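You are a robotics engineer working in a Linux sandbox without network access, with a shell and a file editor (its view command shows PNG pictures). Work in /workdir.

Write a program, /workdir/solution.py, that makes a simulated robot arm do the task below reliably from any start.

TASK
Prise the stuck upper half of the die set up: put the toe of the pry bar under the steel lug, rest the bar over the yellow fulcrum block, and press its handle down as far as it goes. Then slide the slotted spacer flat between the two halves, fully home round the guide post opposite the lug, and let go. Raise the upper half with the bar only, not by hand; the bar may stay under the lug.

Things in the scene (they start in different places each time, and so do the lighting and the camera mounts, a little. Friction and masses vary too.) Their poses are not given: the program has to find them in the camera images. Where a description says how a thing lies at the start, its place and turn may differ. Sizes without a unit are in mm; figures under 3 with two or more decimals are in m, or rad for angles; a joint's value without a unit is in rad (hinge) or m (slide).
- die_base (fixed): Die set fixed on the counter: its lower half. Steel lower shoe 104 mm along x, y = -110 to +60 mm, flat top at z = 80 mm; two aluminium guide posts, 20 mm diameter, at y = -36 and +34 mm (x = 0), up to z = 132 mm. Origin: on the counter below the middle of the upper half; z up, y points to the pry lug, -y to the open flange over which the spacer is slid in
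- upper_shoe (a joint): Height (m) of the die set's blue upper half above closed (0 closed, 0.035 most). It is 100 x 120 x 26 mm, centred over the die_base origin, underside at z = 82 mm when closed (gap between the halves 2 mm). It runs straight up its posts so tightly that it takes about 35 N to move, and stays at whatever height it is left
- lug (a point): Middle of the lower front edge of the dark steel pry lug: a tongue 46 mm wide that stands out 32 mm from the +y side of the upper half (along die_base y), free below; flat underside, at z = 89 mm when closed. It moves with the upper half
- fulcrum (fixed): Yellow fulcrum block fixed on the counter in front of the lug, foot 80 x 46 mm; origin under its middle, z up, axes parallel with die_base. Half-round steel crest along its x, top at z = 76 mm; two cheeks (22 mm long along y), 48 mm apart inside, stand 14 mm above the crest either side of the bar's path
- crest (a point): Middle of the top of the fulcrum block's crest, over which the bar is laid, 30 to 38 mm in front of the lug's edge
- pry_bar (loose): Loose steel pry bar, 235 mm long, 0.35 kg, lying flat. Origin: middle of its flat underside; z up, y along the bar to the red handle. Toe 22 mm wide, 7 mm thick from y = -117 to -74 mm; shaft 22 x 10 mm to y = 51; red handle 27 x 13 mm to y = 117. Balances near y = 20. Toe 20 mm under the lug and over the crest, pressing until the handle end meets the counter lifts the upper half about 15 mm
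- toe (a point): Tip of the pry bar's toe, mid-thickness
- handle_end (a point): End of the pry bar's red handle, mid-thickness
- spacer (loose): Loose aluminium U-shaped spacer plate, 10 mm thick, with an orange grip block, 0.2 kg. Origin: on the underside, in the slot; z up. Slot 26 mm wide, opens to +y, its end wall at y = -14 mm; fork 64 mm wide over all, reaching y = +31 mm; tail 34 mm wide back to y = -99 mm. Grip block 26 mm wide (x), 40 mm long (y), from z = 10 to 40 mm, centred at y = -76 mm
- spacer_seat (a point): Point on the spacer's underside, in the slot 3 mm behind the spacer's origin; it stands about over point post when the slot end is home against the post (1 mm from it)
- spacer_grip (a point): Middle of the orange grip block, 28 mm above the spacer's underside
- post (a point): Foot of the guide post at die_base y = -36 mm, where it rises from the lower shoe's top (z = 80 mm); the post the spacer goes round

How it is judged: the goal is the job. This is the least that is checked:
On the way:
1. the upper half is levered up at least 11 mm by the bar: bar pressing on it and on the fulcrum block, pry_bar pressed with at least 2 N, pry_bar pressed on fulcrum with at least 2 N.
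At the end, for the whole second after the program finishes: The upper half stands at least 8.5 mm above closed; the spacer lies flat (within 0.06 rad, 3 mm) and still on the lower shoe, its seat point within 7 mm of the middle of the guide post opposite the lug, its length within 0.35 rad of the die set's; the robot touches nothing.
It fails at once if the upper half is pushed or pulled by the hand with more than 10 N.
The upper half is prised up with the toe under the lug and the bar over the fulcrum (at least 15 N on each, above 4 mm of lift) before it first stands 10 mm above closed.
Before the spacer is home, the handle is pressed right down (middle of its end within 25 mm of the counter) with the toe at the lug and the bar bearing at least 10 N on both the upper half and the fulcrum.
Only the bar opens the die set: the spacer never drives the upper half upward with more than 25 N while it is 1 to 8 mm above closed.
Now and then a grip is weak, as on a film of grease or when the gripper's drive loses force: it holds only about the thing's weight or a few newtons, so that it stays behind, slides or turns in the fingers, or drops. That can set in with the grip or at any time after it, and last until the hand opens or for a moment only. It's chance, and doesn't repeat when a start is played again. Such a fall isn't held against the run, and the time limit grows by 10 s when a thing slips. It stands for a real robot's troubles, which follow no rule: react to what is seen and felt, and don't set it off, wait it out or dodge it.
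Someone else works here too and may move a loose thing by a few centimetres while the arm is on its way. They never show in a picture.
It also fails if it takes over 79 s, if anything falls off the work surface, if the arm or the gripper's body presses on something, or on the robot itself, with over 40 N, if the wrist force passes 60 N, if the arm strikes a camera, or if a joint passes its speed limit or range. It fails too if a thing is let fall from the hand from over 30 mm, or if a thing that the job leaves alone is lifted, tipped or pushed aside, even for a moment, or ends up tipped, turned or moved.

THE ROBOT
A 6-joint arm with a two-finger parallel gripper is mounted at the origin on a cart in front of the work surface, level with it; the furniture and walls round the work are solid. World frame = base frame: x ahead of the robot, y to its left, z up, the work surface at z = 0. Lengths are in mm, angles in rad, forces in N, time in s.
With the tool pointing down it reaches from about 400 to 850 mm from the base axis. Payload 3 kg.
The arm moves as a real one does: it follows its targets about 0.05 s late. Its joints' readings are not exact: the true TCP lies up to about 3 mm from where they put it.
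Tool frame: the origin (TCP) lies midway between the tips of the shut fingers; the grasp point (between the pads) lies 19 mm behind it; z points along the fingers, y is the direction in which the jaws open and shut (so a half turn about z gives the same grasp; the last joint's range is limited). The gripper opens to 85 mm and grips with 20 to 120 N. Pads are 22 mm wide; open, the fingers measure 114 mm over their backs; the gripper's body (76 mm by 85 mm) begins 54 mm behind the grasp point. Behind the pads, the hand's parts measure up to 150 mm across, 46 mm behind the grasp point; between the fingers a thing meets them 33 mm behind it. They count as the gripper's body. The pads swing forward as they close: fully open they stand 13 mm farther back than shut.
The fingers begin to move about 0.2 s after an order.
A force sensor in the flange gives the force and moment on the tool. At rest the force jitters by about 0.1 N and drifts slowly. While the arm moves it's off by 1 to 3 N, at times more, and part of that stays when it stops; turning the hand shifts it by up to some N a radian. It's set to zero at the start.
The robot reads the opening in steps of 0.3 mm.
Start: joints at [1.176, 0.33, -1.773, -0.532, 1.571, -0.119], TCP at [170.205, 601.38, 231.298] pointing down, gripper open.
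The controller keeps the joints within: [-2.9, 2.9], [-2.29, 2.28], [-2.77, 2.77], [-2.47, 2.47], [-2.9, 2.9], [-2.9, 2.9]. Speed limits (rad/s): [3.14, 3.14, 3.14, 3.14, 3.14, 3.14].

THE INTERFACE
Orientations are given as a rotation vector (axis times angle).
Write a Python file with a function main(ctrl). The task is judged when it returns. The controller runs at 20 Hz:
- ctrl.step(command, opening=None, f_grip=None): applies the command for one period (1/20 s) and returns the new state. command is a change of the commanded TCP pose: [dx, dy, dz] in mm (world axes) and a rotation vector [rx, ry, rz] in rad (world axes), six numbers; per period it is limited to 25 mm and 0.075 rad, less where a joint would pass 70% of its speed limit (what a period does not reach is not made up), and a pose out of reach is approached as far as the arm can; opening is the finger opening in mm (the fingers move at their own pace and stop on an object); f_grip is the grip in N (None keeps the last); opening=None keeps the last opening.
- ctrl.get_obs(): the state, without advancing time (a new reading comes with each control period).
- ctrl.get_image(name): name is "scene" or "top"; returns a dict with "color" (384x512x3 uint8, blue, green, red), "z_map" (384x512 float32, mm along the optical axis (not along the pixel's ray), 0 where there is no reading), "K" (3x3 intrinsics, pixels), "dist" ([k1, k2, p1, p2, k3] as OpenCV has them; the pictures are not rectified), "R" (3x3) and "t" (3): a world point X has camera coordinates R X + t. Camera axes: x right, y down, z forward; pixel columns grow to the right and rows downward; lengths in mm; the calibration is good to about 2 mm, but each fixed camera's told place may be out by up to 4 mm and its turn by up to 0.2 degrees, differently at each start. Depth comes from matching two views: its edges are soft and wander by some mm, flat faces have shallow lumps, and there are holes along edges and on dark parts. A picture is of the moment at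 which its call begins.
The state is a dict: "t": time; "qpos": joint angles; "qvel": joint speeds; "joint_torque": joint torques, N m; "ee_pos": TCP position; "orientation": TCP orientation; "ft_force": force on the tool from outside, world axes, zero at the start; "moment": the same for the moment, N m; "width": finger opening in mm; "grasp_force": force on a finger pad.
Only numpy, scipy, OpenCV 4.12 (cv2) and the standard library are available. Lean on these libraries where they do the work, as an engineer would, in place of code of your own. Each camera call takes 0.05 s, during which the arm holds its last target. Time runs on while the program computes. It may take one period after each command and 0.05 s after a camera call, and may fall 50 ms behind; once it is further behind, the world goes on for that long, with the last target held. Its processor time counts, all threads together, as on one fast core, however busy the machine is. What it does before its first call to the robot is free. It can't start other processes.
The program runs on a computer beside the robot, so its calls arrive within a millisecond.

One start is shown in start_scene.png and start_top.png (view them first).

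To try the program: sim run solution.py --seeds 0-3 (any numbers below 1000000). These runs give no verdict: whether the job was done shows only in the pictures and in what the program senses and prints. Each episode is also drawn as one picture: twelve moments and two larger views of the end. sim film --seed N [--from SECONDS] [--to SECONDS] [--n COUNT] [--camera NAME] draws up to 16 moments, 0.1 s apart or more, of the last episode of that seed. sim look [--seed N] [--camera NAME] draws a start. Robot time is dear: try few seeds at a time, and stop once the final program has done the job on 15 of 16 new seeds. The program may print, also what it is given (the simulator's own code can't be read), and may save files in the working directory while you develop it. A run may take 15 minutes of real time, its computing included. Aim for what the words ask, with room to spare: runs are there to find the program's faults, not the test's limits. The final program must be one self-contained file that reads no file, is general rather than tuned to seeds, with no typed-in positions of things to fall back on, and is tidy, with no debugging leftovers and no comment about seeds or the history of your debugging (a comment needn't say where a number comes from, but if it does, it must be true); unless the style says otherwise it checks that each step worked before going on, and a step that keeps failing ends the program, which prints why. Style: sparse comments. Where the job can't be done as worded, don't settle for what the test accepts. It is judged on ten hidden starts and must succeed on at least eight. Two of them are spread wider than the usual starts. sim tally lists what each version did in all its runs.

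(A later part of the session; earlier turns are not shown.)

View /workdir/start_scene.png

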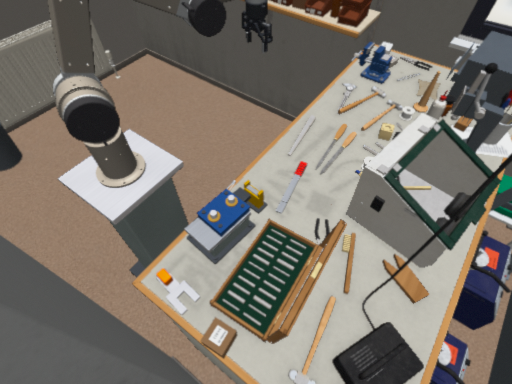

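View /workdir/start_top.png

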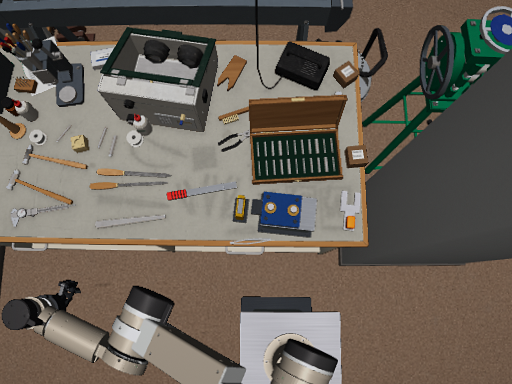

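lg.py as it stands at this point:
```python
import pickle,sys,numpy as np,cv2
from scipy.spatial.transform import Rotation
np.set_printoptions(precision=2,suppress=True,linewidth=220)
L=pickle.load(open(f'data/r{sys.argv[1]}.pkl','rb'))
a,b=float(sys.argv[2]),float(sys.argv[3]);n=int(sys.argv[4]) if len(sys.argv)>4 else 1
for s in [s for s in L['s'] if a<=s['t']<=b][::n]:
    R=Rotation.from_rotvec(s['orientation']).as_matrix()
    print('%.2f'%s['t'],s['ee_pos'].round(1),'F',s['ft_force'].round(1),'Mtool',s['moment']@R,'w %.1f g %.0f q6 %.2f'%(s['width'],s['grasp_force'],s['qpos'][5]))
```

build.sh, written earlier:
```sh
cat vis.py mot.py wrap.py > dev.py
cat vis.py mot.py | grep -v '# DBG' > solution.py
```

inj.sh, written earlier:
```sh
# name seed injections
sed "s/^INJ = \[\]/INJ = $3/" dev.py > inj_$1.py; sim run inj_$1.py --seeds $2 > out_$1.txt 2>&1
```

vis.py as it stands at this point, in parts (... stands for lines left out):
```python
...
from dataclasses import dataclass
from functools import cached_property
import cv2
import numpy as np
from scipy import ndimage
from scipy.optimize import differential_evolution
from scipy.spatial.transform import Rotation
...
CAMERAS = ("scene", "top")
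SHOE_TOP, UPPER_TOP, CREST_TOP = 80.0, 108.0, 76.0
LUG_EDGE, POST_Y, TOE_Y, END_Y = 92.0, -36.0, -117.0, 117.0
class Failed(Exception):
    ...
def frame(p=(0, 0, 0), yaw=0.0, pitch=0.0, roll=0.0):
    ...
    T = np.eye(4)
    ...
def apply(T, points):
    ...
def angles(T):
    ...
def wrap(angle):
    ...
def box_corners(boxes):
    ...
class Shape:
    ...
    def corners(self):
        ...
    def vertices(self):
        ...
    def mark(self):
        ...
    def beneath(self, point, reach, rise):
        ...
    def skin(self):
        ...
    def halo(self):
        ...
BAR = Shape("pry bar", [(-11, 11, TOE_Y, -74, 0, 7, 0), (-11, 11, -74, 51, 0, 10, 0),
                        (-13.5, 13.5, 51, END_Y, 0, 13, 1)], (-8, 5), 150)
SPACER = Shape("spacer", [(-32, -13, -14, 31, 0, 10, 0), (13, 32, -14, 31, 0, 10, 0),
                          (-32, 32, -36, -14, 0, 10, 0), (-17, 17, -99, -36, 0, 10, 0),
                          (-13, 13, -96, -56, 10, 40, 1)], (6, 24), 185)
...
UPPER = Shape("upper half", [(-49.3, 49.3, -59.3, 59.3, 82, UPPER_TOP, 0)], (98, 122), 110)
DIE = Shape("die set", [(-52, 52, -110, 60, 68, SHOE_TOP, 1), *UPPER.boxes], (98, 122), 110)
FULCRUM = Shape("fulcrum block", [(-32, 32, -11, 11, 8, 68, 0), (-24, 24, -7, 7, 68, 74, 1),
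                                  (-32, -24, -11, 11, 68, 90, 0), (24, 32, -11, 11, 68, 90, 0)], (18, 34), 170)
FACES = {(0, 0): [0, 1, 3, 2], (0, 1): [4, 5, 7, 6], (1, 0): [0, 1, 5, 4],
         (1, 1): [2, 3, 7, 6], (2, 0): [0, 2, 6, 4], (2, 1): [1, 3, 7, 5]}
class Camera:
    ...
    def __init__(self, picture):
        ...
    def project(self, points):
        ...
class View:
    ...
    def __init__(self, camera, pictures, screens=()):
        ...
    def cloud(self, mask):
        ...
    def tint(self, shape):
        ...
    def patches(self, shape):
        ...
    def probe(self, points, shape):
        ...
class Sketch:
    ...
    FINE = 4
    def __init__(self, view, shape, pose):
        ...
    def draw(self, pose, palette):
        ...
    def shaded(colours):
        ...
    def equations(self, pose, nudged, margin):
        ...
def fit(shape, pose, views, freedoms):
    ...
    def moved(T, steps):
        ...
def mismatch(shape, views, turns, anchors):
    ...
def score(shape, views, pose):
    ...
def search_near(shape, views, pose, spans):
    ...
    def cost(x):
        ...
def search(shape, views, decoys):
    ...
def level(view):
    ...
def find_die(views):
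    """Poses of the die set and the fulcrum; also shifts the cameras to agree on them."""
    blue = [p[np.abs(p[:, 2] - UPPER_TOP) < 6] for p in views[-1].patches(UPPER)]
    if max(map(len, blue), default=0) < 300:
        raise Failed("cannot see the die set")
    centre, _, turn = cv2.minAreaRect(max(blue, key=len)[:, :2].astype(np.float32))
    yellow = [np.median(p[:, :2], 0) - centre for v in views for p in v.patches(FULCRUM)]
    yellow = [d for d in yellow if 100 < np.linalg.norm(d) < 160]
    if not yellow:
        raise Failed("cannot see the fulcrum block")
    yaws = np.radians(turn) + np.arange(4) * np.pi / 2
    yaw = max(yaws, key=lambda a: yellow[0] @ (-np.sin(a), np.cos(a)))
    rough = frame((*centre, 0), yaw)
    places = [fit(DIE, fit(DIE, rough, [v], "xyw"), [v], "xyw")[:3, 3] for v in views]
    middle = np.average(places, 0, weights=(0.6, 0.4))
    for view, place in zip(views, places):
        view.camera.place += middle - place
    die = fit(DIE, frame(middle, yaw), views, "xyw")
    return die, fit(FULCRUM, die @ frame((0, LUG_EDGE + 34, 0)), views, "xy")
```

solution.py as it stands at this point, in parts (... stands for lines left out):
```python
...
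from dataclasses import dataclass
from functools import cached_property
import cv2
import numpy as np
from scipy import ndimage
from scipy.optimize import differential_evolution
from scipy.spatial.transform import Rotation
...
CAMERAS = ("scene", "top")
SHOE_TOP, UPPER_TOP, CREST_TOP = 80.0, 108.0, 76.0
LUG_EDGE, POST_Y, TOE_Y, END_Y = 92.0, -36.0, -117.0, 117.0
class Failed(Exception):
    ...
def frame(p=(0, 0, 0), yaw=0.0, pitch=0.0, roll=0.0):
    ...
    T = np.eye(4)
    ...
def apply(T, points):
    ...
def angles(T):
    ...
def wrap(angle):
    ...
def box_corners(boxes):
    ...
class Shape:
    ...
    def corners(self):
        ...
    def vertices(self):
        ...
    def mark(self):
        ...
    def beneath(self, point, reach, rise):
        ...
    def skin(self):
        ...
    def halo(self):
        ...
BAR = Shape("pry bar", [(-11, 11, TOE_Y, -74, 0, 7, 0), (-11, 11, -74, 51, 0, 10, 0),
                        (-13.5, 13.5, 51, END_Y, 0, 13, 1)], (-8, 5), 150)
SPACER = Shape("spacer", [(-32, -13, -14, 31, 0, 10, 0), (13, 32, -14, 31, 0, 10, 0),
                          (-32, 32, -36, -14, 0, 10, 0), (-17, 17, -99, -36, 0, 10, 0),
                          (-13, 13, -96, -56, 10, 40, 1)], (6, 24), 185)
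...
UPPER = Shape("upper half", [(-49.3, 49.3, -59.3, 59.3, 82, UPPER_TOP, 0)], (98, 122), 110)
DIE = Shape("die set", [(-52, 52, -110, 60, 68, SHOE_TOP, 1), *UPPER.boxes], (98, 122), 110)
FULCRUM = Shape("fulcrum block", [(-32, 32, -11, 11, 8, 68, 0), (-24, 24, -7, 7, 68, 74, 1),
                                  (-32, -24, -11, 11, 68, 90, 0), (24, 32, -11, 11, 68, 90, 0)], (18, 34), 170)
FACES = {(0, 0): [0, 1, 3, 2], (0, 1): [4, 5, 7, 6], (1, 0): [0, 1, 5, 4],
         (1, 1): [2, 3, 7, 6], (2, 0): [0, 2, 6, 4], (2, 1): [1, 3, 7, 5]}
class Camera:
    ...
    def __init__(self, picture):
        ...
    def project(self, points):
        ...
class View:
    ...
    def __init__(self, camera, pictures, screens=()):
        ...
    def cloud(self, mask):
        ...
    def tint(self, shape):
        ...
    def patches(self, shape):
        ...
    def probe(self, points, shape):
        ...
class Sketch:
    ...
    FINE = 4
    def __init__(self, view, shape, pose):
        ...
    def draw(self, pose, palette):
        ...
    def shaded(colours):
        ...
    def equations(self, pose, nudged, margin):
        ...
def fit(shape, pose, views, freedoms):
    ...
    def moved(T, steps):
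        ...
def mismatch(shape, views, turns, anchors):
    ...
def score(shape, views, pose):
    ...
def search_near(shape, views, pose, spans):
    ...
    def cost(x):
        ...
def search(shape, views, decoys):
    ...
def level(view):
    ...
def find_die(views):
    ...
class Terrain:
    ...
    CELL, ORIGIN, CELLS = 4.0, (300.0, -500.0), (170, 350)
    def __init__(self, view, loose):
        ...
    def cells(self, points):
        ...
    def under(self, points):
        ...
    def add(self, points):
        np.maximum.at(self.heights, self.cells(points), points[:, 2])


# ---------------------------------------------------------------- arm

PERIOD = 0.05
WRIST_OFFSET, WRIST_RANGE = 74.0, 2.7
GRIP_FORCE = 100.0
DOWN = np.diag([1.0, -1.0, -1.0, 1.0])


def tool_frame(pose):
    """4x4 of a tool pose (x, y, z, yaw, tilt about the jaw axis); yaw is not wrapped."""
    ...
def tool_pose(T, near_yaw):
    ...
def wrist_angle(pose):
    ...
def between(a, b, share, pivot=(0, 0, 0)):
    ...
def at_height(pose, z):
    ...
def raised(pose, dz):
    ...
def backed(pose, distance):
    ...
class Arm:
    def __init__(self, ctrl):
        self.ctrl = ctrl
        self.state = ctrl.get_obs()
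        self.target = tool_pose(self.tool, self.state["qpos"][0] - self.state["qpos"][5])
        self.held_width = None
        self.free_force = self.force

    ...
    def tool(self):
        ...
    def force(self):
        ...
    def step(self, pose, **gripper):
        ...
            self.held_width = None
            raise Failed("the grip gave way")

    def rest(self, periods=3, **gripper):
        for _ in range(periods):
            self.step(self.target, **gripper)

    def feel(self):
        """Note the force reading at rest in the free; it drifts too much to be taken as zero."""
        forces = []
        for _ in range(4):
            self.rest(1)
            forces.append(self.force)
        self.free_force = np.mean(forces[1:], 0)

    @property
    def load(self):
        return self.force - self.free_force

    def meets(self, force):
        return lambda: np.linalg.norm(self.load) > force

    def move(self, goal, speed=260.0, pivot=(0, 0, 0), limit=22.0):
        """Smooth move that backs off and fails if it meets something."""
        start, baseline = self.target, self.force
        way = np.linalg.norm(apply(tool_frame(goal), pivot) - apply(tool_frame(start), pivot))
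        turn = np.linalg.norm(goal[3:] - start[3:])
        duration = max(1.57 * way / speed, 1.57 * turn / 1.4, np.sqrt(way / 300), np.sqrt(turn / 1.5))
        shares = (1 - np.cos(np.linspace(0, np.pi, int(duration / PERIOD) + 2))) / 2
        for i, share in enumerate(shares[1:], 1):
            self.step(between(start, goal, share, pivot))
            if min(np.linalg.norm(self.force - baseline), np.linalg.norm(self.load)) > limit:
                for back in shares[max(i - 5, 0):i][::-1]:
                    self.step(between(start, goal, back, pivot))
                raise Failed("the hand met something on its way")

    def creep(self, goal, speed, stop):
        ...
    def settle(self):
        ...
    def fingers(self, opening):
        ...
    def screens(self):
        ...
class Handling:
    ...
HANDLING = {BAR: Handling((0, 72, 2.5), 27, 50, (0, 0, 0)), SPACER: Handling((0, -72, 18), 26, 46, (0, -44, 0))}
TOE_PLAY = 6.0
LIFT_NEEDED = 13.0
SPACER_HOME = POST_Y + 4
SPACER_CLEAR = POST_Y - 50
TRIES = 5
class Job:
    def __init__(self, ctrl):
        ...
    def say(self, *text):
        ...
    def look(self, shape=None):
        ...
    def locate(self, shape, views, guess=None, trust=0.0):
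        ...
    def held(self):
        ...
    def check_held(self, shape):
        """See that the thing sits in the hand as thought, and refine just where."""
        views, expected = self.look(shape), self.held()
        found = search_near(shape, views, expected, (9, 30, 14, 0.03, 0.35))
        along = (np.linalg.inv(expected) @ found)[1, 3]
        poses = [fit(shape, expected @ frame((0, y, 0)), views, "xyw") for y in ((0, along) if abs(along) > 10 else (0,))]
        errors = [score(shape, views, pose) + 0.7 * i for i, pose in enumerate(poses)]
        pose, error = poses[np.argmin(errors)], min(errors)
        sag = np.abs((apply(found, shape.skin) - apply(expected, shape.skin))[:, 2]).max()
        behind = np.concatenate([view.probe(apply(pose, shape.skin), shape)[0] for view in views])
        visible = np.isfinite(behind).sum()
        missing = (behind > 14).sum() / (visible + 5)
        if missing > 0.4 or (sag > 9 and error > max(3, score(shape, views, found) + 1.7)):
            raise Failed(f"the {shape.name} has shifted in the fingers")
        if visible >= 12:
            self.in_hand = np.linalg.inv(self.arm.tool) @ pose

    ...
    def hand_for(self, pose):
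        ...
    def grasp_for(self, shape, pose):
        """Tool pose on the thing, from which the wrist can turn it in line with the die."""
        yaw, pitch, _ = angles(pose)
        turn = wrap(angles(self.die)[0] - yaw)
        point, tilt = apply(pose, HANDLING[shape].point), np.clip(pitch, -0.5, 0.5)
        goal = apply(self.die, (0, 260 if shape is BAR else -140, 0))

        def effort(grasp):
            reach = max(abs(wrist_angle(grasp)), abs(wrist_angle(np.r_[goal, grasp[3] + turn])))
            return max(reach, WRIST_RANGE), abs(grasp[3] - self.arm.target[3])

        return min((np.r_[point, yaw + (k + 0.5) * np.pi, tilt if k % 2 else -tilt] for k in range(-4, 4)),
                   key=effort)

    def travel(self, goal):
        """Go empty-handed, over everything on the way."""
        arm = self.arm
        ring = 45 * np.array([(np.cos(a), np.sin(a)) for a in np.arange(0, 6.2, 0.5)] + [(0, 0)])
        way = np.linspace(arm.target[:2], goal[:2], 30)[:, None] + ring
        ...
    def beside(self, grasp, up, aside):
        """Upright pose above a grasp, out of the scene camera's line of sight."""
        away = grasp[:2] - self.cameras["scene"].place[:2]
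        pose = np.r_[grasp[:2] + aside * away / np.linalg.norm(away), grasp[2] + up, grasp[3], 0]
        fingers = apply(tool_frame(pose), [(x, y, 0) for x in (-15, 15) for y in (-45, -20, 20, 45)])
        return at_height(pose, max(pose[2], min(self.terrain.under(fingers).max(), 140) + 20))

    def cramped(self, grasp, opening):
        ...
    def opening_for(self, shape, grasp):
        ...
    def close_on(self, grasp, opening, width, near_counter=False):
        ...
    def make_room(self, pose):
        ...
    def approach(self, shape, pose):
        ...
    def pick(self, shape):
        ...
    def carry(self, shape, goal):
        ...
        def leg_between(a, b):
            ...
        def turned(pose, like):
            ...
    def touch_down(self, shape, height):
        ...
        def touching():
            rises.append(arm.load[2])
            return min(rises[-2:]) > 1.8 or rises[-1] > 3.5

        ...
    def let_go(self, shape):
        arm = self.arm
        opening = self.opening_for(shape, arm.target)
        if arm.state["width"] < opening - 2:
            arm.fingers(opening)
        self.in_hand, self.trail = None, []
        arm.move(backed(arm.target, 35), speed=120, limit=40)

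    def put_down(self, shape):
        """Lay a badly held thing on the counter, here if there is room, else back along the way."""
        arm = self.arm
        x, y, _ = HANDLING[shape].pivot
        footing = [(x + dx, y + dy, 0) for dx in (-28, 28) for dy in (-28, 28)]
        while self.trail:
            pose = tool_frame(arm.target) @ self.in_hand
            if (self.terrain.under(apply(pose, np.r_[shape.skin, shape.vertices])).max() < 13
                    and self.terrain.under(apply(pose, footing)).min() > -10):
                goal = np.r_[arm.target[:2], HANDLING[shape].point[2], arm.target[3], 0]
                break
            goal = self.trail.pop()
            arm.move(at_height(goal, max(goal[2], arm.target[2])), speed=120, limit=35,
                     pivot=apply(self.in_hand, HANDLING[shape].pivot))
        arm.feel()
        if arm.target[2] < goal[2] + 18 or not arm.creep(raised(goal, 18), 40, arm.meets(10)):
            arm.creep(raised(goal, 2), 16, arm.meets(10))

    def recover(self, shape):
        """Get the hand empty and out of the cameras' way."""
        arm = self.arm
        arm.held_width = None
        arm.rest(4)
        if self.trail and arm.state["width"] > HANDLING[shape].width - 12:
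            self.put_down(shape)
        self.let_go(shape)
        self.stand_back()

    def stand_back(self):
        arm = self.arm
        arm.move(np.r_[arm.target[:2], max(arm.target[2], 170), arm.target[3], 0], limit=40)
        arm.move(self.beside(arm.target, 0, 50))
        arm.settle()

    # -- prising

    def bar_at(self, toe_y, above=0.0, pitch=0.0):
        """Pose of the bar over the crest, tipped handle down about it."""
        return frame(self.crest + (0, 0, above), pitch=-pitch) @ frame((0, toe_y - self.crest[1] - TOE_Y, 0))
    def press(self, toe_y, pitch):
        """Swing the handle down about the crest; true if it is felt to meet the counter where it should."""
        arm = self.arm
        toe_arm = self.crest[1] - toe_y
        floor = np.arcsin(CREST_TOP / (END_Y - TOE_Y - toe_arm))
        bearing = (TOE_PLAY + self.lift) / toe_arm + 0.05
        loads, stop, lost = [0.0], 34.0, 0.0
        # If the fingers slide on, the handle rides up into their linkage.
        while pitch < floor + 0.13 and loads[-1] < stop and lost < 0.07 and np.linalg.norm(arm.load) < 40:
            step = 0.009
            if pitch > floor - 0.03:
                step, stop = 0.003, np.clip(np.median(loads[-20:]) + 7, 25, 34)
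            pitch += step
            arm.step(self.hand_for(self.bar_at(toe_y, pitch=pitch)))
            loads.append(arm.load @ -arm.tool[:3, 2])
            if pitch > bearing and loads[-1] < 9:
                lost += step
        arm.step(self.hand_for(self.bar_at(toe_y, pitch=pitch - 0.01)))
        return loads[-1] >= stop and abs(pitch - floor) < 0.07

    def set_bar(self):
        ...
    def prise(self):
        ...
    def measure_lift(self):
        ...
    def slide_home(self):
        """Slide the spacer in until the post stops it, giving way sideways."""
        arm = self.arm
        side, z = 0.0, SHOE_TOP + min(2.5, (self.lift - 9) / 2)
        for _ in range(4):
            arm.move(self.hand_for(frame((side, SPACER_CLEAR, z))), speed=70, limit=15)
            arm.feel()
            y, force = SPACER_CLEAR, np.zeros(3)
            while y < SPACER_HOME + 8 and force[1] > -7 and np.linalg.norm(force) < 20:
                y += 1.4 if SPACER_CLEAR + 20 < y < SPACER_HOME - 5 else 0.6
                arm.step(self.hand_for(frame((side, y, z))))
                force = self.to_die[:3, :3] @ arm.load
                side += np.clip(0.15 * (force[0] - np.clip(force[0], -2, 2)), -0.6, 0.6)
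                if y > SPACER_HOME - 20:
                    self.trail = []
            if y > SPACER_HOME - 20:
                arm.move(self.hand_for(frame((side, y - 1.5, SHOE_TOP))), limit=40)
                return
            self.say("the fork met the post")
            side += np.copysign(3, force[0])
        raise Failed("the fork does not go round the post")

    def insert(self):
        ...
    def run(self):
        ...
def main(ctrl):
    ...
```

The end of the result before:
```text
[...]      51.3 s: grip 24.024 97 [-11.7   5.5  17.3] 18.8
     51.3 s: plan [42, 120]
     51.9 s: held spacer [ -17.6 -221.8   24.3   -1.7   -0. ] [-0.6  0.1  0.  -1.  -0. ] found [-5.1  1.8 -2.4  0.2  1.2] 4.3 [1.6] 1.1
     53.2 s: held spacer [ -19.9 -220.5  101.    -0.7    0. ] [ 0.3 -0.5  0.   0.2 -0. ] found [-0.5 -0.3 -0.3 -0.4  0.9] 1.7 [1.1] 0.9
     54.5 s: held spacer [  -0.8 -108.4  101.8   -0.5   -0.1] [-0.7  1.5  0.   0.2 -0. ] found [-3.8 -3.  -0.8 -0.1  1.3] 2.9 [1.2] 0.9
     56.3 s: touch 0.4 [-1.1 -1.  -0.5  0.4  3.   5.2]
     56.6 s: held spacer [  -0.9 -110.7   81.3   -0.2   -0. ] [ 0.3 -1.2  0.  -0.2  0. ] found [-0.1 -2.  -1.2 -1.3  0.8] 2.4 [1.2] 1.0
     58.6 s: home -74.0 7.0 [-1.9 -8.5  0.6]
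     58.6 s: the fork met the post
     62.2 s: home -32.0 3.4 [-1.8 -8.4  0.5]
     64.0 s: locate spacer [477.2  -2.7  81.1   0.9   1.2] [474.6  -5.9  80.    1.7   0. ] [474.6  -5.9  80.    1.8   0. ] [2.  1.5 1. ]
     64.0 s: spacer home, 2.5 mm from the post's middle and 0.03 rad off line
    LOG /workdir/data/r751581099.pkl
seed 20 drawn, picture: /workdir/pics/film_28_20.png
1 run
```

```bash
cd /workdir; python3 lg.py 751581099 35.4 35.9;python3 lg.py 751581099 36.9 37.2; python3 lg.py 751581099 58.3 58.8; echo; python3 lg.py 344328666 15.6 19.8 5; python3 lg.py 344328666 41.9 50 6
```

View /workdir/pics/film_27_9.png

```text
35.42 [ 483.8 -120.1  102.7] F [ 2.8 -7.3 -1.6] Mtool [ 0.04  0.14 -0.13] w 24.0 g 98 q6 1.17
35.47 [ 483.3 -119.2  102.4] F [ 3.  -7.  -2.7] Mtool [ 0.03  0.12 -0.13] w 24.0 g 98 q6 1.17
35.52 [ 482.9 -118.5  102.2] F [ 3.  -6.7 -2.1] Mtool [ 0.03  0.12 -0.13] w 24.0 g 98 q6 1.17
35.57 [ 482.7 -117.8  102. ] F [ 2.6 -7.1 -1.6] Mtool [ 0.02  0.24 -0.12] w 24.0 g 98 q6 1.17
35.62 [ 482.6 -117.3  102. ] F [  3.5 -10.9  -1.5] Mtool [-0.    0.94 -0.19] w 24.0 g 98 q6 1.17
35.67 [ 482.5 -116.9  102.1] F [  3.3 -14.9  -0.9] Mtool [-0.07  1.63 -0.28] w 24.0 g 98 q6 1.17
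35.72 [ 482.5 -116.7  102.1] F [  2.9 -14.3  -1.9] Mtool [-0.2   1.52 -0.34] w 24.0 g 98 q6 1.18
35.77 [ 482.5 -116.7  102.1] F [  3.  -14.3  -1.7] Mtool [-0.21  1.51 -0.34] w 24.0 g 98 q6 1.18
35.82 [ 482.5 -116.7  102.1] F [  2.6 -10.7  -2. ] Mtool [-0.22  0.87 -0.32] w 24.0 g 98 q6 1.18
35.87 [ 482.7 -118.   102.5] F [ 2.3 -6.8 -2.7] Mtool [-0.04  0.06 -0.13] w 24.0 g 98 q6 1.17
36.92 [ 486.2 -120.6  101.9] F [ 3.  -5.8 -1.5] Mtool [ 0.05  0.1  -0.1 ] w 24.0 g 98 q6 1.17
36.97 [ 485.7 -119.5  101.4] F [ 2.9 -6.5 -1.3] Mtool [ 0.01  0.11 -0.13] w 24.0 g 98 q6 1.17
37.02 [ 485.3 -118.8  101. ] F [  4.1 -10.    0.2] Mtool [ 0.21  0.71 -0.09] w 24.0 g 98 q6 1.17
37.07 [ 484.9 -118.5  100.7] F [  4.1 -13.9   1.2] Mtool [ 0.2   1.3  -0.12] w 24.0 g 98 q6 1.17
37.12 [ 484.7 -118.3  100.6] F [  1.9 -11.3  -0. ] Mtool [-0.15  0.94 -0.25] w 24.0 g 98 q6 1.18
37.17 [ 484.7 -118.3  100.6] F [  1.6 -11.2  -0.8] Mtool [-0.25  0.92 -0.31] w 24.0 g 98 q6 1.18
58.33 [ 481.9 -121.4  101.7] F [ 3.1 -7.3 -1.9] Mtool [ 0.03  0.12 -0.14] w 24.0 g 98 q6 1.16
58.38 [ 481.8 -120.8  101.6] F [ 2.7 -6.8 -1.1] Mtool [ 0.02  0.12 -0.13] w 24.0 g 98 q6 1.16
58.42 [ 481.8 -120.   101.6] F [ 2.4 -6.9 -1.1] Mtool [ 0.01  0.17 -0.14] w 24.0 g 98 q6 1.16
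58.48 [ 481.8 -119.5  101.6] F [ 2.3 -9.8 -1.3] Mtool [-0.06  0.71 -0.21] w 24.0 g 98 q6 1.16
58.52 [ 481.8 -119.1  101.7] F [  2.  -12.7  -0.6] Mtool [-0.18  1.29 -0.3 ] w 24.0 g 98 q6 1.17
58.58 [ 481.8 -118.7  101.7] F [  1.  -15.1  -0.9] Mtool [-0.34  1.78 -0.4 ] w 24.0 g 98 q6 1.17
58.62 [ 481.7 -118.4  101.7] F [ -0.2 -13.3  -1.4] Mtool [-0.45  1.5  -0.43] w 24.0 g 98 q6 1.17
58.67 [ 481.6 -118.4  101.6] F [  0.1 -13.3  -1.1] Mtool [-0.46  1.46 -0.44] w 24.0 g 98 q6 1.17
58.73 [ 481.5 -118.6  101.6] F [ 0.6 -5.9 -2.7] Mtool [-0.31  0.2  -0.29] w 24.0 g 98 q6 1.17
58.77 [ 481.  -120.3  101.5] F [ 2.3 -6.2 -2.7] Mtool [ 0.03  0.1  -0.12] w 24.0 g 98 q6 1.16

15.62 [516.5 284.5  60.5] F [-6.4 -6.8 16.6] Mtool [ 1.18 -1.53  0.42] w 23.7 g 101 q6 -1.06
15.88 [516.7 283.7  55. ] F [-4.9 -6.2 16.8] Mtool [ 1.05 -1.49  0.49] w 23.7 g 101 q6 -1.05
16.12 [516.2 283.2  48.9] F [1.7 2.1 5.2] Mtool [-0.35  0.07  0.09] w 27.1 g 4 q6 -1.03
16.38 [516.1 281.9  43.3] F [2.  1.7 6.1] Mtool [-0.3   0.07  0.09] w 27.1 g 5 q6 -1.01
16.62 [516.1 280.3  37.9] F [1.5 1.9 6.5] Mtool [-0.28  0.06  0.12] w 27.1 g 5 q6 -0.99
16.88 [516.  278.5  32.5] F [1.8 1.8 6.9] Mtool [-0.24  0.05  0.09] w 27.1 g 6 q6 -0.98
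17.12 [515.9 276.7  27.9] F [2.4 1.5 7.8] Mtool [-0.29 -0.01  0.1 ] w 27.1 g 6 q6 -0.96
17.38 [515.8 276.   26.1] F [2.5 2.5 7.2] Mtool [-0.33  0.11  0.09] w 27.1 g 5 q6 -0.95
17.62 [515.7 275.1  24.2] F [2.6 2.1 6. ] Mtool [-0.42  0.17  0.08] w 27.1 g 4 q6 -0.95
17.88 [515.  273.9  21.8] F [3.3 1.6 1.6] Mtool [-0.47  0.3   0.04] w 27.1 g 2 q6 -0.94
18.12 [514.3 272.7  19.3] F [2.1 0.4 1.2] Mtool [-0.37  0.28  0.02] w 27.1 g 1 q6 -0.93
18.38 [514.2 271.8  17.5] F [1.7 0.5 0.8] Mtool [-0.36  0.27  0.01] w 27.1 g 1 q6 -0.93
18.62 [514.1 271.   15.8] F [2.1 0.7 0.3] Mtool [-0.32  0.27  0.02] w 27.1 g 1 q6 -0.92
18.88 [514.1 270.   14.1] F [1.9 1.  1.4] Mtool [-0.3   0.28  0.04] w 27.1 g 0 q6 -0.91
19.12 [514.1 269.6  13.3] F [ 2.2 -0.6  1. ] Mtool [-0.31  0.21  0.03] w 27.1 g 0 q6 -0.91
19.38 [514.4 270.9  13.4] F [ 0.6  0.4 -1.3] Mtool [-0.01  0.36  0.  ] w 47.7 g 0 q6 -0.91
19.62 [513.3 270.5  12.8] F [-0.8  0.2 -1. ] Mtool [0.03 0.35 0.01] w 49.9 g 0 q6 -0.91
41.93 [ 484.1 -154.6   99.8] F [ 0.2 -0.3  0. ] Mtool [-0.03 -0.   -0.  ] w 26.2 g 0 q6 -1.98
42.23 [ 483.  -154.1  101.6] F [-0.3  0.4 -0.4] Mtool [-0.01 -0.01  0.01] w 12.8 g 0 q6 -1.98
42.53 [ 482.1 -153.7  117.9] F [ 0.  -0.1 -1.4] Mtool [-0.02  0.01  0.  ] w 0.0 g 0 q6 -1.96
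42.83 [ 467.9 -168.2  118.9] F [ 0.6  0.4 -0.9] Mtool [-0.01  0.01 -0.  ] w 0.0 g 0 q6 -2.00
43.13 [ 443.  -191.1  118.9] F [ 0.3  0.  -1.3] Mtool [ 0.01 -0.02 -0.01] w 0.0 g 0 q6 -2.06
43.43 [ 434.4 -199.   118.9] F [ 0.1  0.4 -0.7] Mtool [-0.   -0.    0.01] w 0.0 g 0 q6 -2.09
43.73 [ 429.8 -198.2  118.9] F [-0.2  0.5  0.4] Mtool [-0.01 -0.01  0.  ] w 0.0 g 0 q6 -1.92
44.03 [ 421.  -194.4  118.9] F [ 0.  -1.2 -0.3] Mtool [-0.01 -0.   -0.01] w 0.0 g 0 q6 -1.58
44.33 [ 412.4 -188.6  118.9] F [-0.3 -1.7 -1.9] Mtool [ 0.    0.02 -0.03] w 0.0 g 0 q6 -1.17
44.63 [ 408.6 -182.6  118.9] F [-1.  -2.2 -0.5] Mtool [-0.    0.02 -0.04] w 0.0 g 0 q6 -0.87
44.93 [ 408.4 -179.4  118.9] F [-1.1 -2.1 -0.3] Mtool [-0.    0.02 -0.04] w 0.0 g 0 q6 -0.78
45.23 [ 410.2 -178.1  115.6] F [-2.1 -2.   0.4] Mtool [ 0.01  0.01 -0.05] w 0.0 g 0 q6 -0.78
45.53 [ 409.6 -177.3  101.5] F [-1.6 -1.9 -1. ] Mtool [-0.    0.03 -0.04] w 0.0 g 0 q6 -0.78
45.83 [ 409.5 -177.1   89.2] F [-1.9 -1.2 -0.3] Mtool [ 0.    0.02 -0.04] w 0.0 g 0 q6 -0.78
46.13 [ 409.4 -177.1   77.4] F [-1.8 -1.4  0.2] Mtool [ 0.02  0.01 -0.04] w 0.0 g 0 q6 -0.78
46.43 [ 409.4 -177.1   65.6] F [-2.8 -1.8 -1.3] Mtool [-0.    0.04 -0.05] w 0.0 g 0 q6 -0.78
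46.73 [ 409.4 -177.1   53.9] F [-1.2 -1.8 -0.5] Mtool [ 0.01  0.02 -0.05] w 0.0 g 0 q6 -0.78
47.03 [ 409.3 -177.    42. ] F [-1.9 -1.3 -0.9] Mtool [ 0.    0.02 -0.05] w 0.0 g 0 q6 -0.78
47.33 [ 408.7 -176.6   33.7] F [-1.5 -1.6 -0.4] Mtool [-0.    0.02 -0.04] w 0.0 g 0 q6 -0.78
47.63 [ 408.2 -176.3   28.9] F [-2.1 -1.5  0.2] Mtool [ 0.01  0.02 -0.05] w 0.0 g 0 q6 -0.78
47.93 [ 408.6 -176.6   24.6] F [-1.4 -1.9 -0.6] Mtool [-0.    0.02 -0.05] w 0.0 g 0 q6 -0.78
48.23 [ 409.2 -177.    20.5] F [-1.9 -1.7 -0.6] Mtool [ 0.01  0.03 -0.04] w 0.0 g 0 q6 -0.78
48.53 [ 409.4 -177.1   20.4] F [-1.8 -1.6 -0. ] Mtool [ 0.    0.01 -0.05] w 20.9 g 0 q6 -0.78
48.83 [ 409.4 -177.1   20.5] F [-1.9 -1.7 -0.4] Mtool [ 0.    0.02 -0.05] w 45.9 g 0 q6 -0.78
49.13 [ 411.2 -178.3   32.8] F [-0.8 -1.6 -1.4] Mtool [-0.01  0.03 -0.04] w 45.9 g 0 q6 -0.78
49.43 [ 412.1 -178.8   56.5] F [-2.2 -1.1 -1.3] Mtool [-0.    0.03 -0.05] w 45.9 g 0 q6 -0.78
49.73 [ 407.8 -176.1   99.3] F [-2.8 -1.  -2.1] Mtool [-0.03  0.04 -0.05] w 45.9 g 0 q6 -0.78
```

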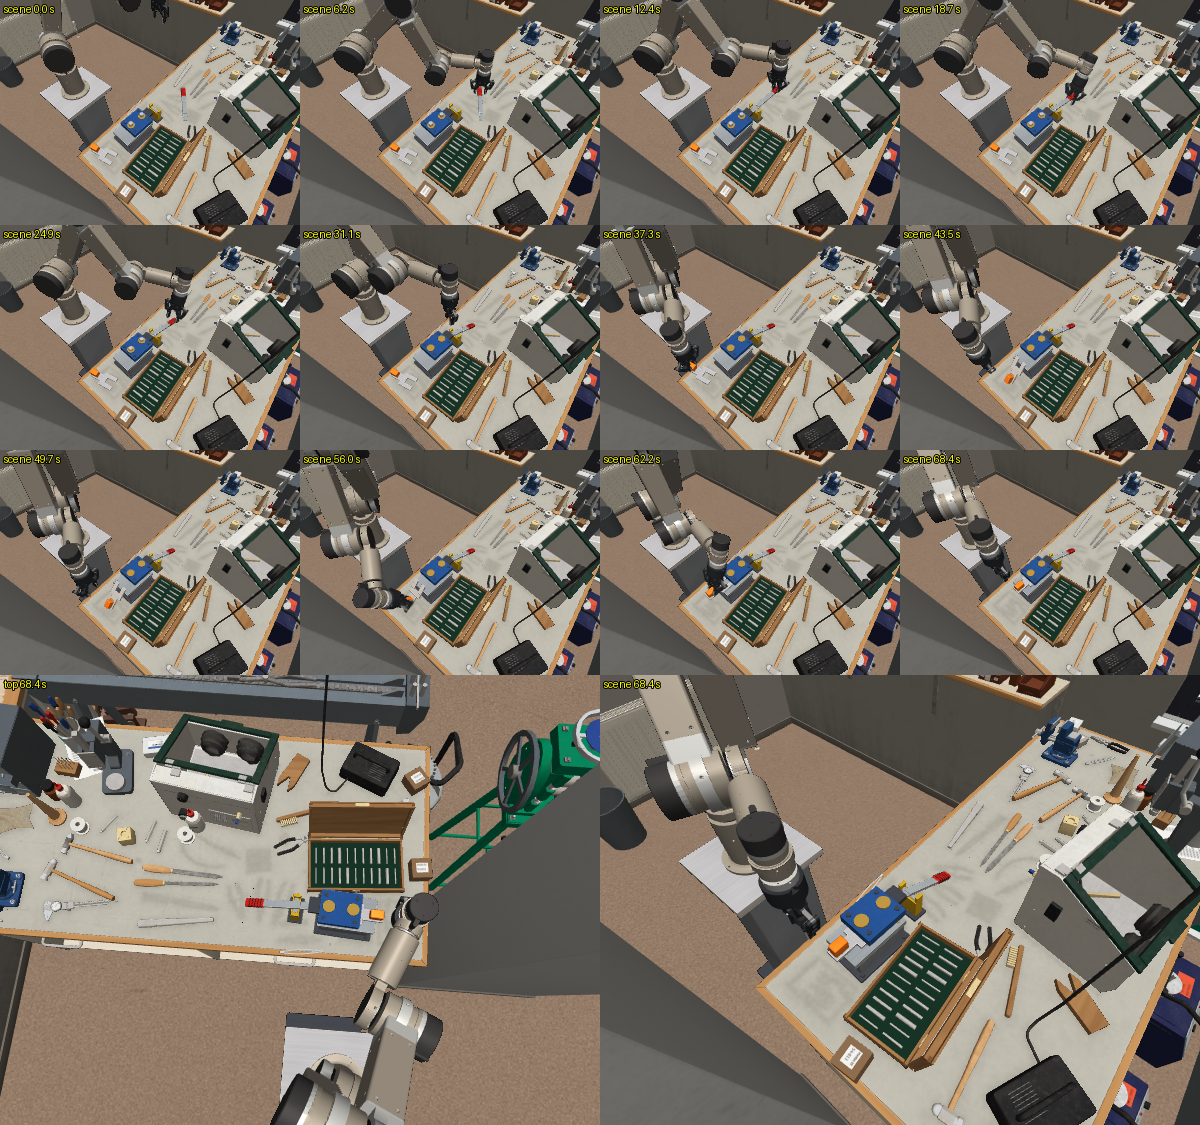

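```bash
cd /workdir; python3 - <<'E'
def rep(a,b):
    global s
    assert s.count(a)==1,(s.count(a),a)
    s=s.replace(a,b)
def block(a,b,new):
    global s
    i=s.index(a);j=s.index(b,i);s=s[:i]+new+s[j:]
s=open('vis.py').read()
block("    yellow = [np.median","    rough = frame((*centre",'''    points = np.concatenate([np.zeros((0, 3))] + [p for view in views for p in view.patches(FULCRUM)])
    distance = np.linalg.norm(points[:, :2] - centre, axis=1)
    yellow = points[(np.abs(points[:, 2] - 75) < 20) & (np.abs(distance - 128) < 30), :2]
    if len(yellow) < 10:
        raise Failed("cannot see the fulcrum block")
    yaws = np.radians(turn) + np.arange(4) * np.pi / 2
    yaw = max(yaws, key=lambda a: (np.median(yellow, 0) - centre) @ (-np.sin(a), np.cos(a)))
''')
open('vis.py','w').write(s)
s=open('mot.py').read()
rep("        self.free_force = self.force\n","        self.free = self.wrench\n")
block("    @property\n    def force","    def step(",'''    @property
    def wrench(self):
        return np.array([self.state["ft_force"], self.state["moment"]])

    @property
    def load(self):
        return (self.wrench - self.free)[0]

''')
block("    def feel(self)","    def meets(",'''    def steady_wrench(self):
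        readings = []
        for _ in range(4):
            self.rest(1)
            readings.append(self.wrench)
        return np.mean(readings[1:], 0)

    def feel(self):
        """Note the force reading at rest in the free; it drifts too much to be taken as zero."""
        self.free = self.steady_wrench()

''')
rep("start, baseline = self.target, self.force","start, baseline = self.target, self.load")
rep("np.linalg.norm(self.force - baseline), np","np.linalg.norm(self.load - baseline), np")
rep("if missing > 0.4 or","if missing > 0.25 or")
rep('''        return min((np.r_[point, yaw + (k + 0.5) * np.pi, tilt if k % 2 else -tilt] for k in range(-4, 4)),
                   key=effort)
''','''        grasp = min((np.r_[point, yaw + (k + 0.5) * np.pi, tilt if k % 2 else -tilt] for k in range(-4, 4)),
                    key=effort)
        while abs(grasp[4]) > 0.1:
            wrist = apply(tool_frame(grasp), [(x, y, -320) for x in range(-70, 71, 7) for y in (-40, 0, 40)])
            if (self.terrain.under(wrist) < wrist[:, 2] - 50).all():
                break
            grasp[4] *= 0.85
        return grasp
''')
rep('''        fingers = apply(tool_frame(pose), [(x, y, 0)''','''        pose[:2] *= max(1, NEAREST / np.hypot(*pose[:2]))
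        fingers = apply(tool_frame(pose), [(x, y, 0)''')
rep("WRIST_OFFSET, WRIST_RANGE = 74.0, 2.7","WRIST_OFFSET, WRIST_RANGE, NEAREST = 74.0, 2.7, 390.0")
rep("            return min(rises[-2:]) > 1.8 or rises[-1] > 3.5","            return rises[-1] > 4 or (min(rises[-2:]) > 1.8 and self.held()[2, 3] < height + 2)")
block("    def put_down","    def stand_back",'''    def put_down(self, shape):
        """Lay a badly held thing on the counter, here if there is room, else back along the way."""
        arm, handling = self.arm, HANDLING[shape]
        footing = [np.add(handling.pivot, (x, y, 0)) for x in (-28, 28) for y in (-28, 28)]

        def empty():
            return arm.state["width"] < handling.width - 12

        def done():
            return empty() or np.linalg.norm(arm.load) > 10

        goal = None
        while self.trail and not empty():
            if (self.terrain.under(apply(self.held(), np.r_[shape.skin, shape.vertices])).max() < 13
                    and self.terrain.under(apply(self.held(), footing)).min() > -10):
                goal = np.r_[arm.target[:2], handling.point[2], arm.target[3], 0]
                break
            goal = self.trail.pop()
            arm.move(at_height(goal, max(goal[2], arm.target[2])), speed=120, limit=35,
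                     pivot=apply(self.in_hand, handling.pivot))
        if goal is not None:
            arm.feel()
            if arm.target[2] < goal[2] + 18 or not arm.creep(raised(goal, 18), 40, done):
                arm.creep(raised(goal, 2), 16, done)

    def recover(self, shape):
        """Get the hand empty and out of the cameras' way."""
        self.arm.held_width = None
        self.arm.rest(4)
        self.put_down(shape)
        self.let_go(shape)
        self.stand_back()

''')
rep("if pitch > bearing and loads[-1] < 9:","if pitch > bearing and loads[-1] < max(11, 0.65 * np.percentile(loads, 90)):")
rep('''            side += np.copysign(3, force[0])
        raise Failed("the fork does not go round the post")
''','''            side += 3.5 * self.post_side()
        raise Failed("the fork does not go round the post")

    def post_side(self):
        """Which prong (-1 or 1 along the die's x) has met the post, from the moment about the tool's axis."""
        arm = self.arm
        force, moment = (arm.steady_wrench() - arm.free) @ arm.tool[:3, :3]
        tip = apply(self.in_hand, (0, 31, 5))
        across = (tip[0] * force[1] - 1000 * moment[2]) * force[0]
        return np.sign(across * (arm.tool[:3, 1] @ self.die[:3, 0]))
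''')
open('mot.py','w').write(s)
E
grep -n "\.force\b" mot.py; sh build.sh
sed 's/        side, z = 0.0, SHOE/        side, z = 7.0, SHOE/' dev.py > inj_c.py; sim run inj_c.py --seeds 24 > out_c.txt &
sed 's/        side, z = 0.0, SHOE/        side, z = -8.0, SHOE/' dev.py > inj_d.py; sim run inj_d.py --seeds 17 > out_d.txt &
sh inj.sh a 25 "[(2,'t>7.5 and z<104 and y>-118',26.3,99,2)]" &
wait; grep -v "held" out_c.txt out_d.txt out_a.txt -h| cut -c1-180
```

```text
seed 24: ran (45.12 s, 0.57 s of it while the program computed)
  peaks (forces smoothed over 0.04 s; joint_speed as a share of its limit): {'wrist_N': 29.88, 'joint_speed': 0.46}; upsets: ['pry_bar was moved 35 mm at 2.0 s']
  printed:
      0.0 s: locate pry bar [618.6 293.2  -0.1   5.3  -0.1] [618.9 296.6   0.    4.7   0. ] [2.  1.2]
      0.0 s: locate spacer [ 517.1 -209.4   -0.9 -176.     0.3] [ 519.1 -210.6    0.  -174.2    0. ] [1.8 1.1]
      3.3 s: locate pry bar [585.8 278.7   0.4   4.5  -0.7] [587.2 282.1  -0.    4.7   0. ] [612.3 289.4   0.    3.2   0. ] [2.  1.5 7.5]
      3.3 s: the pry bar is not where it was
      4.2 s: locate pry bar [586.6 279.3   0.2   3.2  -0.4] [587.3 282.3   0.    4.7   0. ] [587.3 282.3   0.    4.7   0. ] [1.9 1.1 1.1]
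      7.0 s: counter -2.0 -3.4
      7.7 s: grip 23.712 99 [1.9 1.4 4. ] 5.0
      7.7 s: plan [46]
     13.8 s: touch 2.5 [1.4 0.9 1.9 1.6 2.  2.3]
     18.5 s: press 0.462 0.445 0.0 [ 0.  2.  1.  2.  2.  3.  4. 16. 17. 17. 18. 18. 18. 18. 17. 18. 18. 18. 18. 18. 18. 18. 19. 18. 18. 19. 18. 18. 18. 18. 28.]
     20.1 s: lift 16.0 16.9
     20.1 s: handle down, upper half up 16 mm
     24.8 s: locate spacer [ 517.4 -211.     0.1 -178.6    1.2] [ 519.1 -210.3   -0.  -174.1    0. ] [ 519.  -210.4    0.  -174.1    0. ] [1.8 1.  1.1]
     27.3 s: grip 24.024 98 [-1.   2.2  7.8] 18.8
     27.3 s: plan [66, 119]
     35.5 s: touch 0.6 [ 1.1  0.8 -0.5 -0.2  1.9  5.1]
     37.9 s: home -72.8 6.9 [-2.5 -8.   1. ]
     37.9 s: the fork met the post
     41.7 s: home -32.6 3.1 [-3.2 -7.2  0.6]
     43.5 s: locate spacer [493.8  15.8  80.   -7.9   0.9] [492.   15.7  80.   -6.8   0. ] [480.9  15.3  80.    1.9   0. ] [1.9 1.1 0.7]
     43.5 s: spacer home, 2.5 mm from the post's middle and 0.03 rad off line
    LOG /workdir/data/r395315253.pkl
seed 24 drawn, picture: /workdir/pics/film_32_24.png
1 run
seed 17: ran (42.36 s, 0.51 s of it while the program computed)
  peaks (forces smoothed over 0.04 s; joint_speed as a share of its limit): {'wrist_N': 33.05, 'joint_speed': 0.42}
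  printed:
      0.0 s: locate pry bar [521.8 252.8  -0.2 -55.7  -1. ] [520.7 251.3   0.  -55.    0. ] [2.1 1.5]
      0.0 s: locate spacer [ 404.9 -193.     0.2   82.3    0.1] [ 405.6 -192.9    0.    84.2    0. ] [1.9 0.9]
      3.4 s: locate pry bar [525.3 249.6   0.1 -55.5  -1.1] [520.5 251.3   0.  -55.1   0. ] [520.6 251.4   0.  -55.    0. ] [2.1 2.  2. ]
      5.8 s: counter -2.1 -3.4
      6.6 s: grip 23.712 98 [ 0.4 -1.1  2.8] 5.0
      6.6 s: plan [27]
     12.5 s: touch 1.4 [1.3 1.6 2.  1.7 1.9 2.2]
     17.4 s: press 0.465 0.44 0.0 [ 0.  1.  1.  1.  1.  2.  2. 10. 17. 18. 17. 16. 17. 17. 18. 17. 18. 18. 17. 18. 17. 18. 19. 17. 18. 19. 18. 18. 17. 18. 18. 23.]
     19.0 s: lift 16.4 17.0
     19.0 s: handle down, upper half up 17 mm
     22.1 s: locate spacer [ 406.2 -198.     0.6   86.2    0.7] [ 406.1 -193.     0.    84.4    0. ] [ 406.  -193.     0.    84.4    0. ] [2.1 1.4 1.4]
     24.6 s: grip 24.024 97 [-5.8  2.5 12.9] 18.9
     24.6 s: plan [55, 119]
     25.2 s:    missing 0.0 2
     31.0 s: touch 0.5 [-0.5 -0.8 -0.8  1.2  3.6  6.4]
     33.2 s: home -75.2 -8.0 [ 0.2 -7.6  0.2]
     33.2 s: the fork met the post
     35.0 s: home -72.2 -4.3 [ 3.3 -7.9  1.4]
     35.0 s: the fork met the post
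     38.9 s: home -32.0 -0.9 [ -2.5 -10.7   1.7]
     40.7 s: locate spacer [505.6 -14.2  81.4  -6.1   1.6] [501.4 -17.4  80.   -2.    0. ] [501.6 -17.5  80.   -2.    0. ] [1.8 1.  0.5]
     40.7 s: spacer home, 0.8 mm from the post's middle and 0.01 rad off line
    LOG /workdir/data/r295880947.pkl
seed 17 drawn, picture: /workdir/pics/film_31_17.png
1 run
seed 25: ran (45.51 s, 0.46 s of it while the program computed)
  peaks (forces smoothed over 0.04 s; joint_speed as a share of its limit): {'wrist_N': 31.09, 'joint_speed': 0.41}
  printed:
      0.0 s: locate pry bar [643.5 248.8  -0.1   3.4  -0.5] [644.2 248.6   0.    4.8   0. ] [2.2 1.3]
      0.0 s: locate spacer [ 450.7 -185.2    0.5   77.9    0.6] [ 454.  -188.5    0.    79.1    0. ] [1.8 1.1]
      3.5 s: locate pry bar [643.8 250.2  -0.1   4.3  -0.4] [644.2 248.6  -0.    4.8   0. ] [644.2 248.5   0.    4.8   0. ] [2.2 1.4 1.4]
      5.9 s: counter -1.9 -3.4
      6.7 s: grip 23.712 99 [ 5.  -1.3  1.8] 5.1
      6.7 s: plan [46, 28]
     13.3 s: touch 3.0 [0.9 0.5 1.2 1.7 2.2 2.1]
     17.8 s: press 0.441 0.437 0.0 [ 0.  3.  2.  1.  2.  3.  3. 17. 17. 18. 18. 18. 18. 18. 18. 19. 18. 19. 19. 18. 19. 19. 20. 20. 19. 19. 19. 21.]
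     19.4 s: lift 15.8 15.5
     19.4 s: handle down, upper half up 16 mm
     22.6 s: locate spacer [ 453.  -185.7    0.7   78.     1.5] [ 453.9 -188.7    0.    79.2    0. ] [ 453.9 -188.9    0.    79.3    0. ] [2.2 1.7 1.7]
     25.1 s: grip 24.024 99 [ 2.3 -0.3  1.3] 18.8
     25.1 s: plan [115, 119]
     25.2 s: try 1 with the spacer failed: the grip gave way
     28.0 s: locate spacer [ 450.4 -184.7    0.5   77.7    1. ] [ 454.  -188.5   -0.    80.1    0. ] [1.9 1.2]
     28.9 s: locate spacer [ 454.8 -183.7   -0.1   74.3    0.7] [ 453.9 -188.5    0.    79.9    0. ] [ 454.  -188.4    0.    79.9    0. ] [2.1 1.5 1.5]
     31.4 s: grip 24.024 97 [-7.5  2.7 13.8] 18.8
     31.4 s: plan [115, 119]
     32.1 s:    missing 0.0 1
     33.2 s:    missing 0.0 5
     37.6 s: touch 0.2 [0.3 0.4 0.6 0.5 1.7 5.3]
     42.0 s: home -31.4 0.0 [ 0.1 -8.6  1.7]
     43.9 s: locate spacer [462.4 -43.2  81.9   0.5   1.4] [464.  -43.   80.   -1.8   0. ] [463.9 -42.9  80.   -1.7   0. ] [1.9 1.  0.5]
     43.9 s: spacer home, 1.6 mm from the post's middle and 0.01 rad off line
    LOG /workdir/data/r278321667.pkl
seed 25 drawn, picture: /workdir/pics/film_30_25.png
1 run
```

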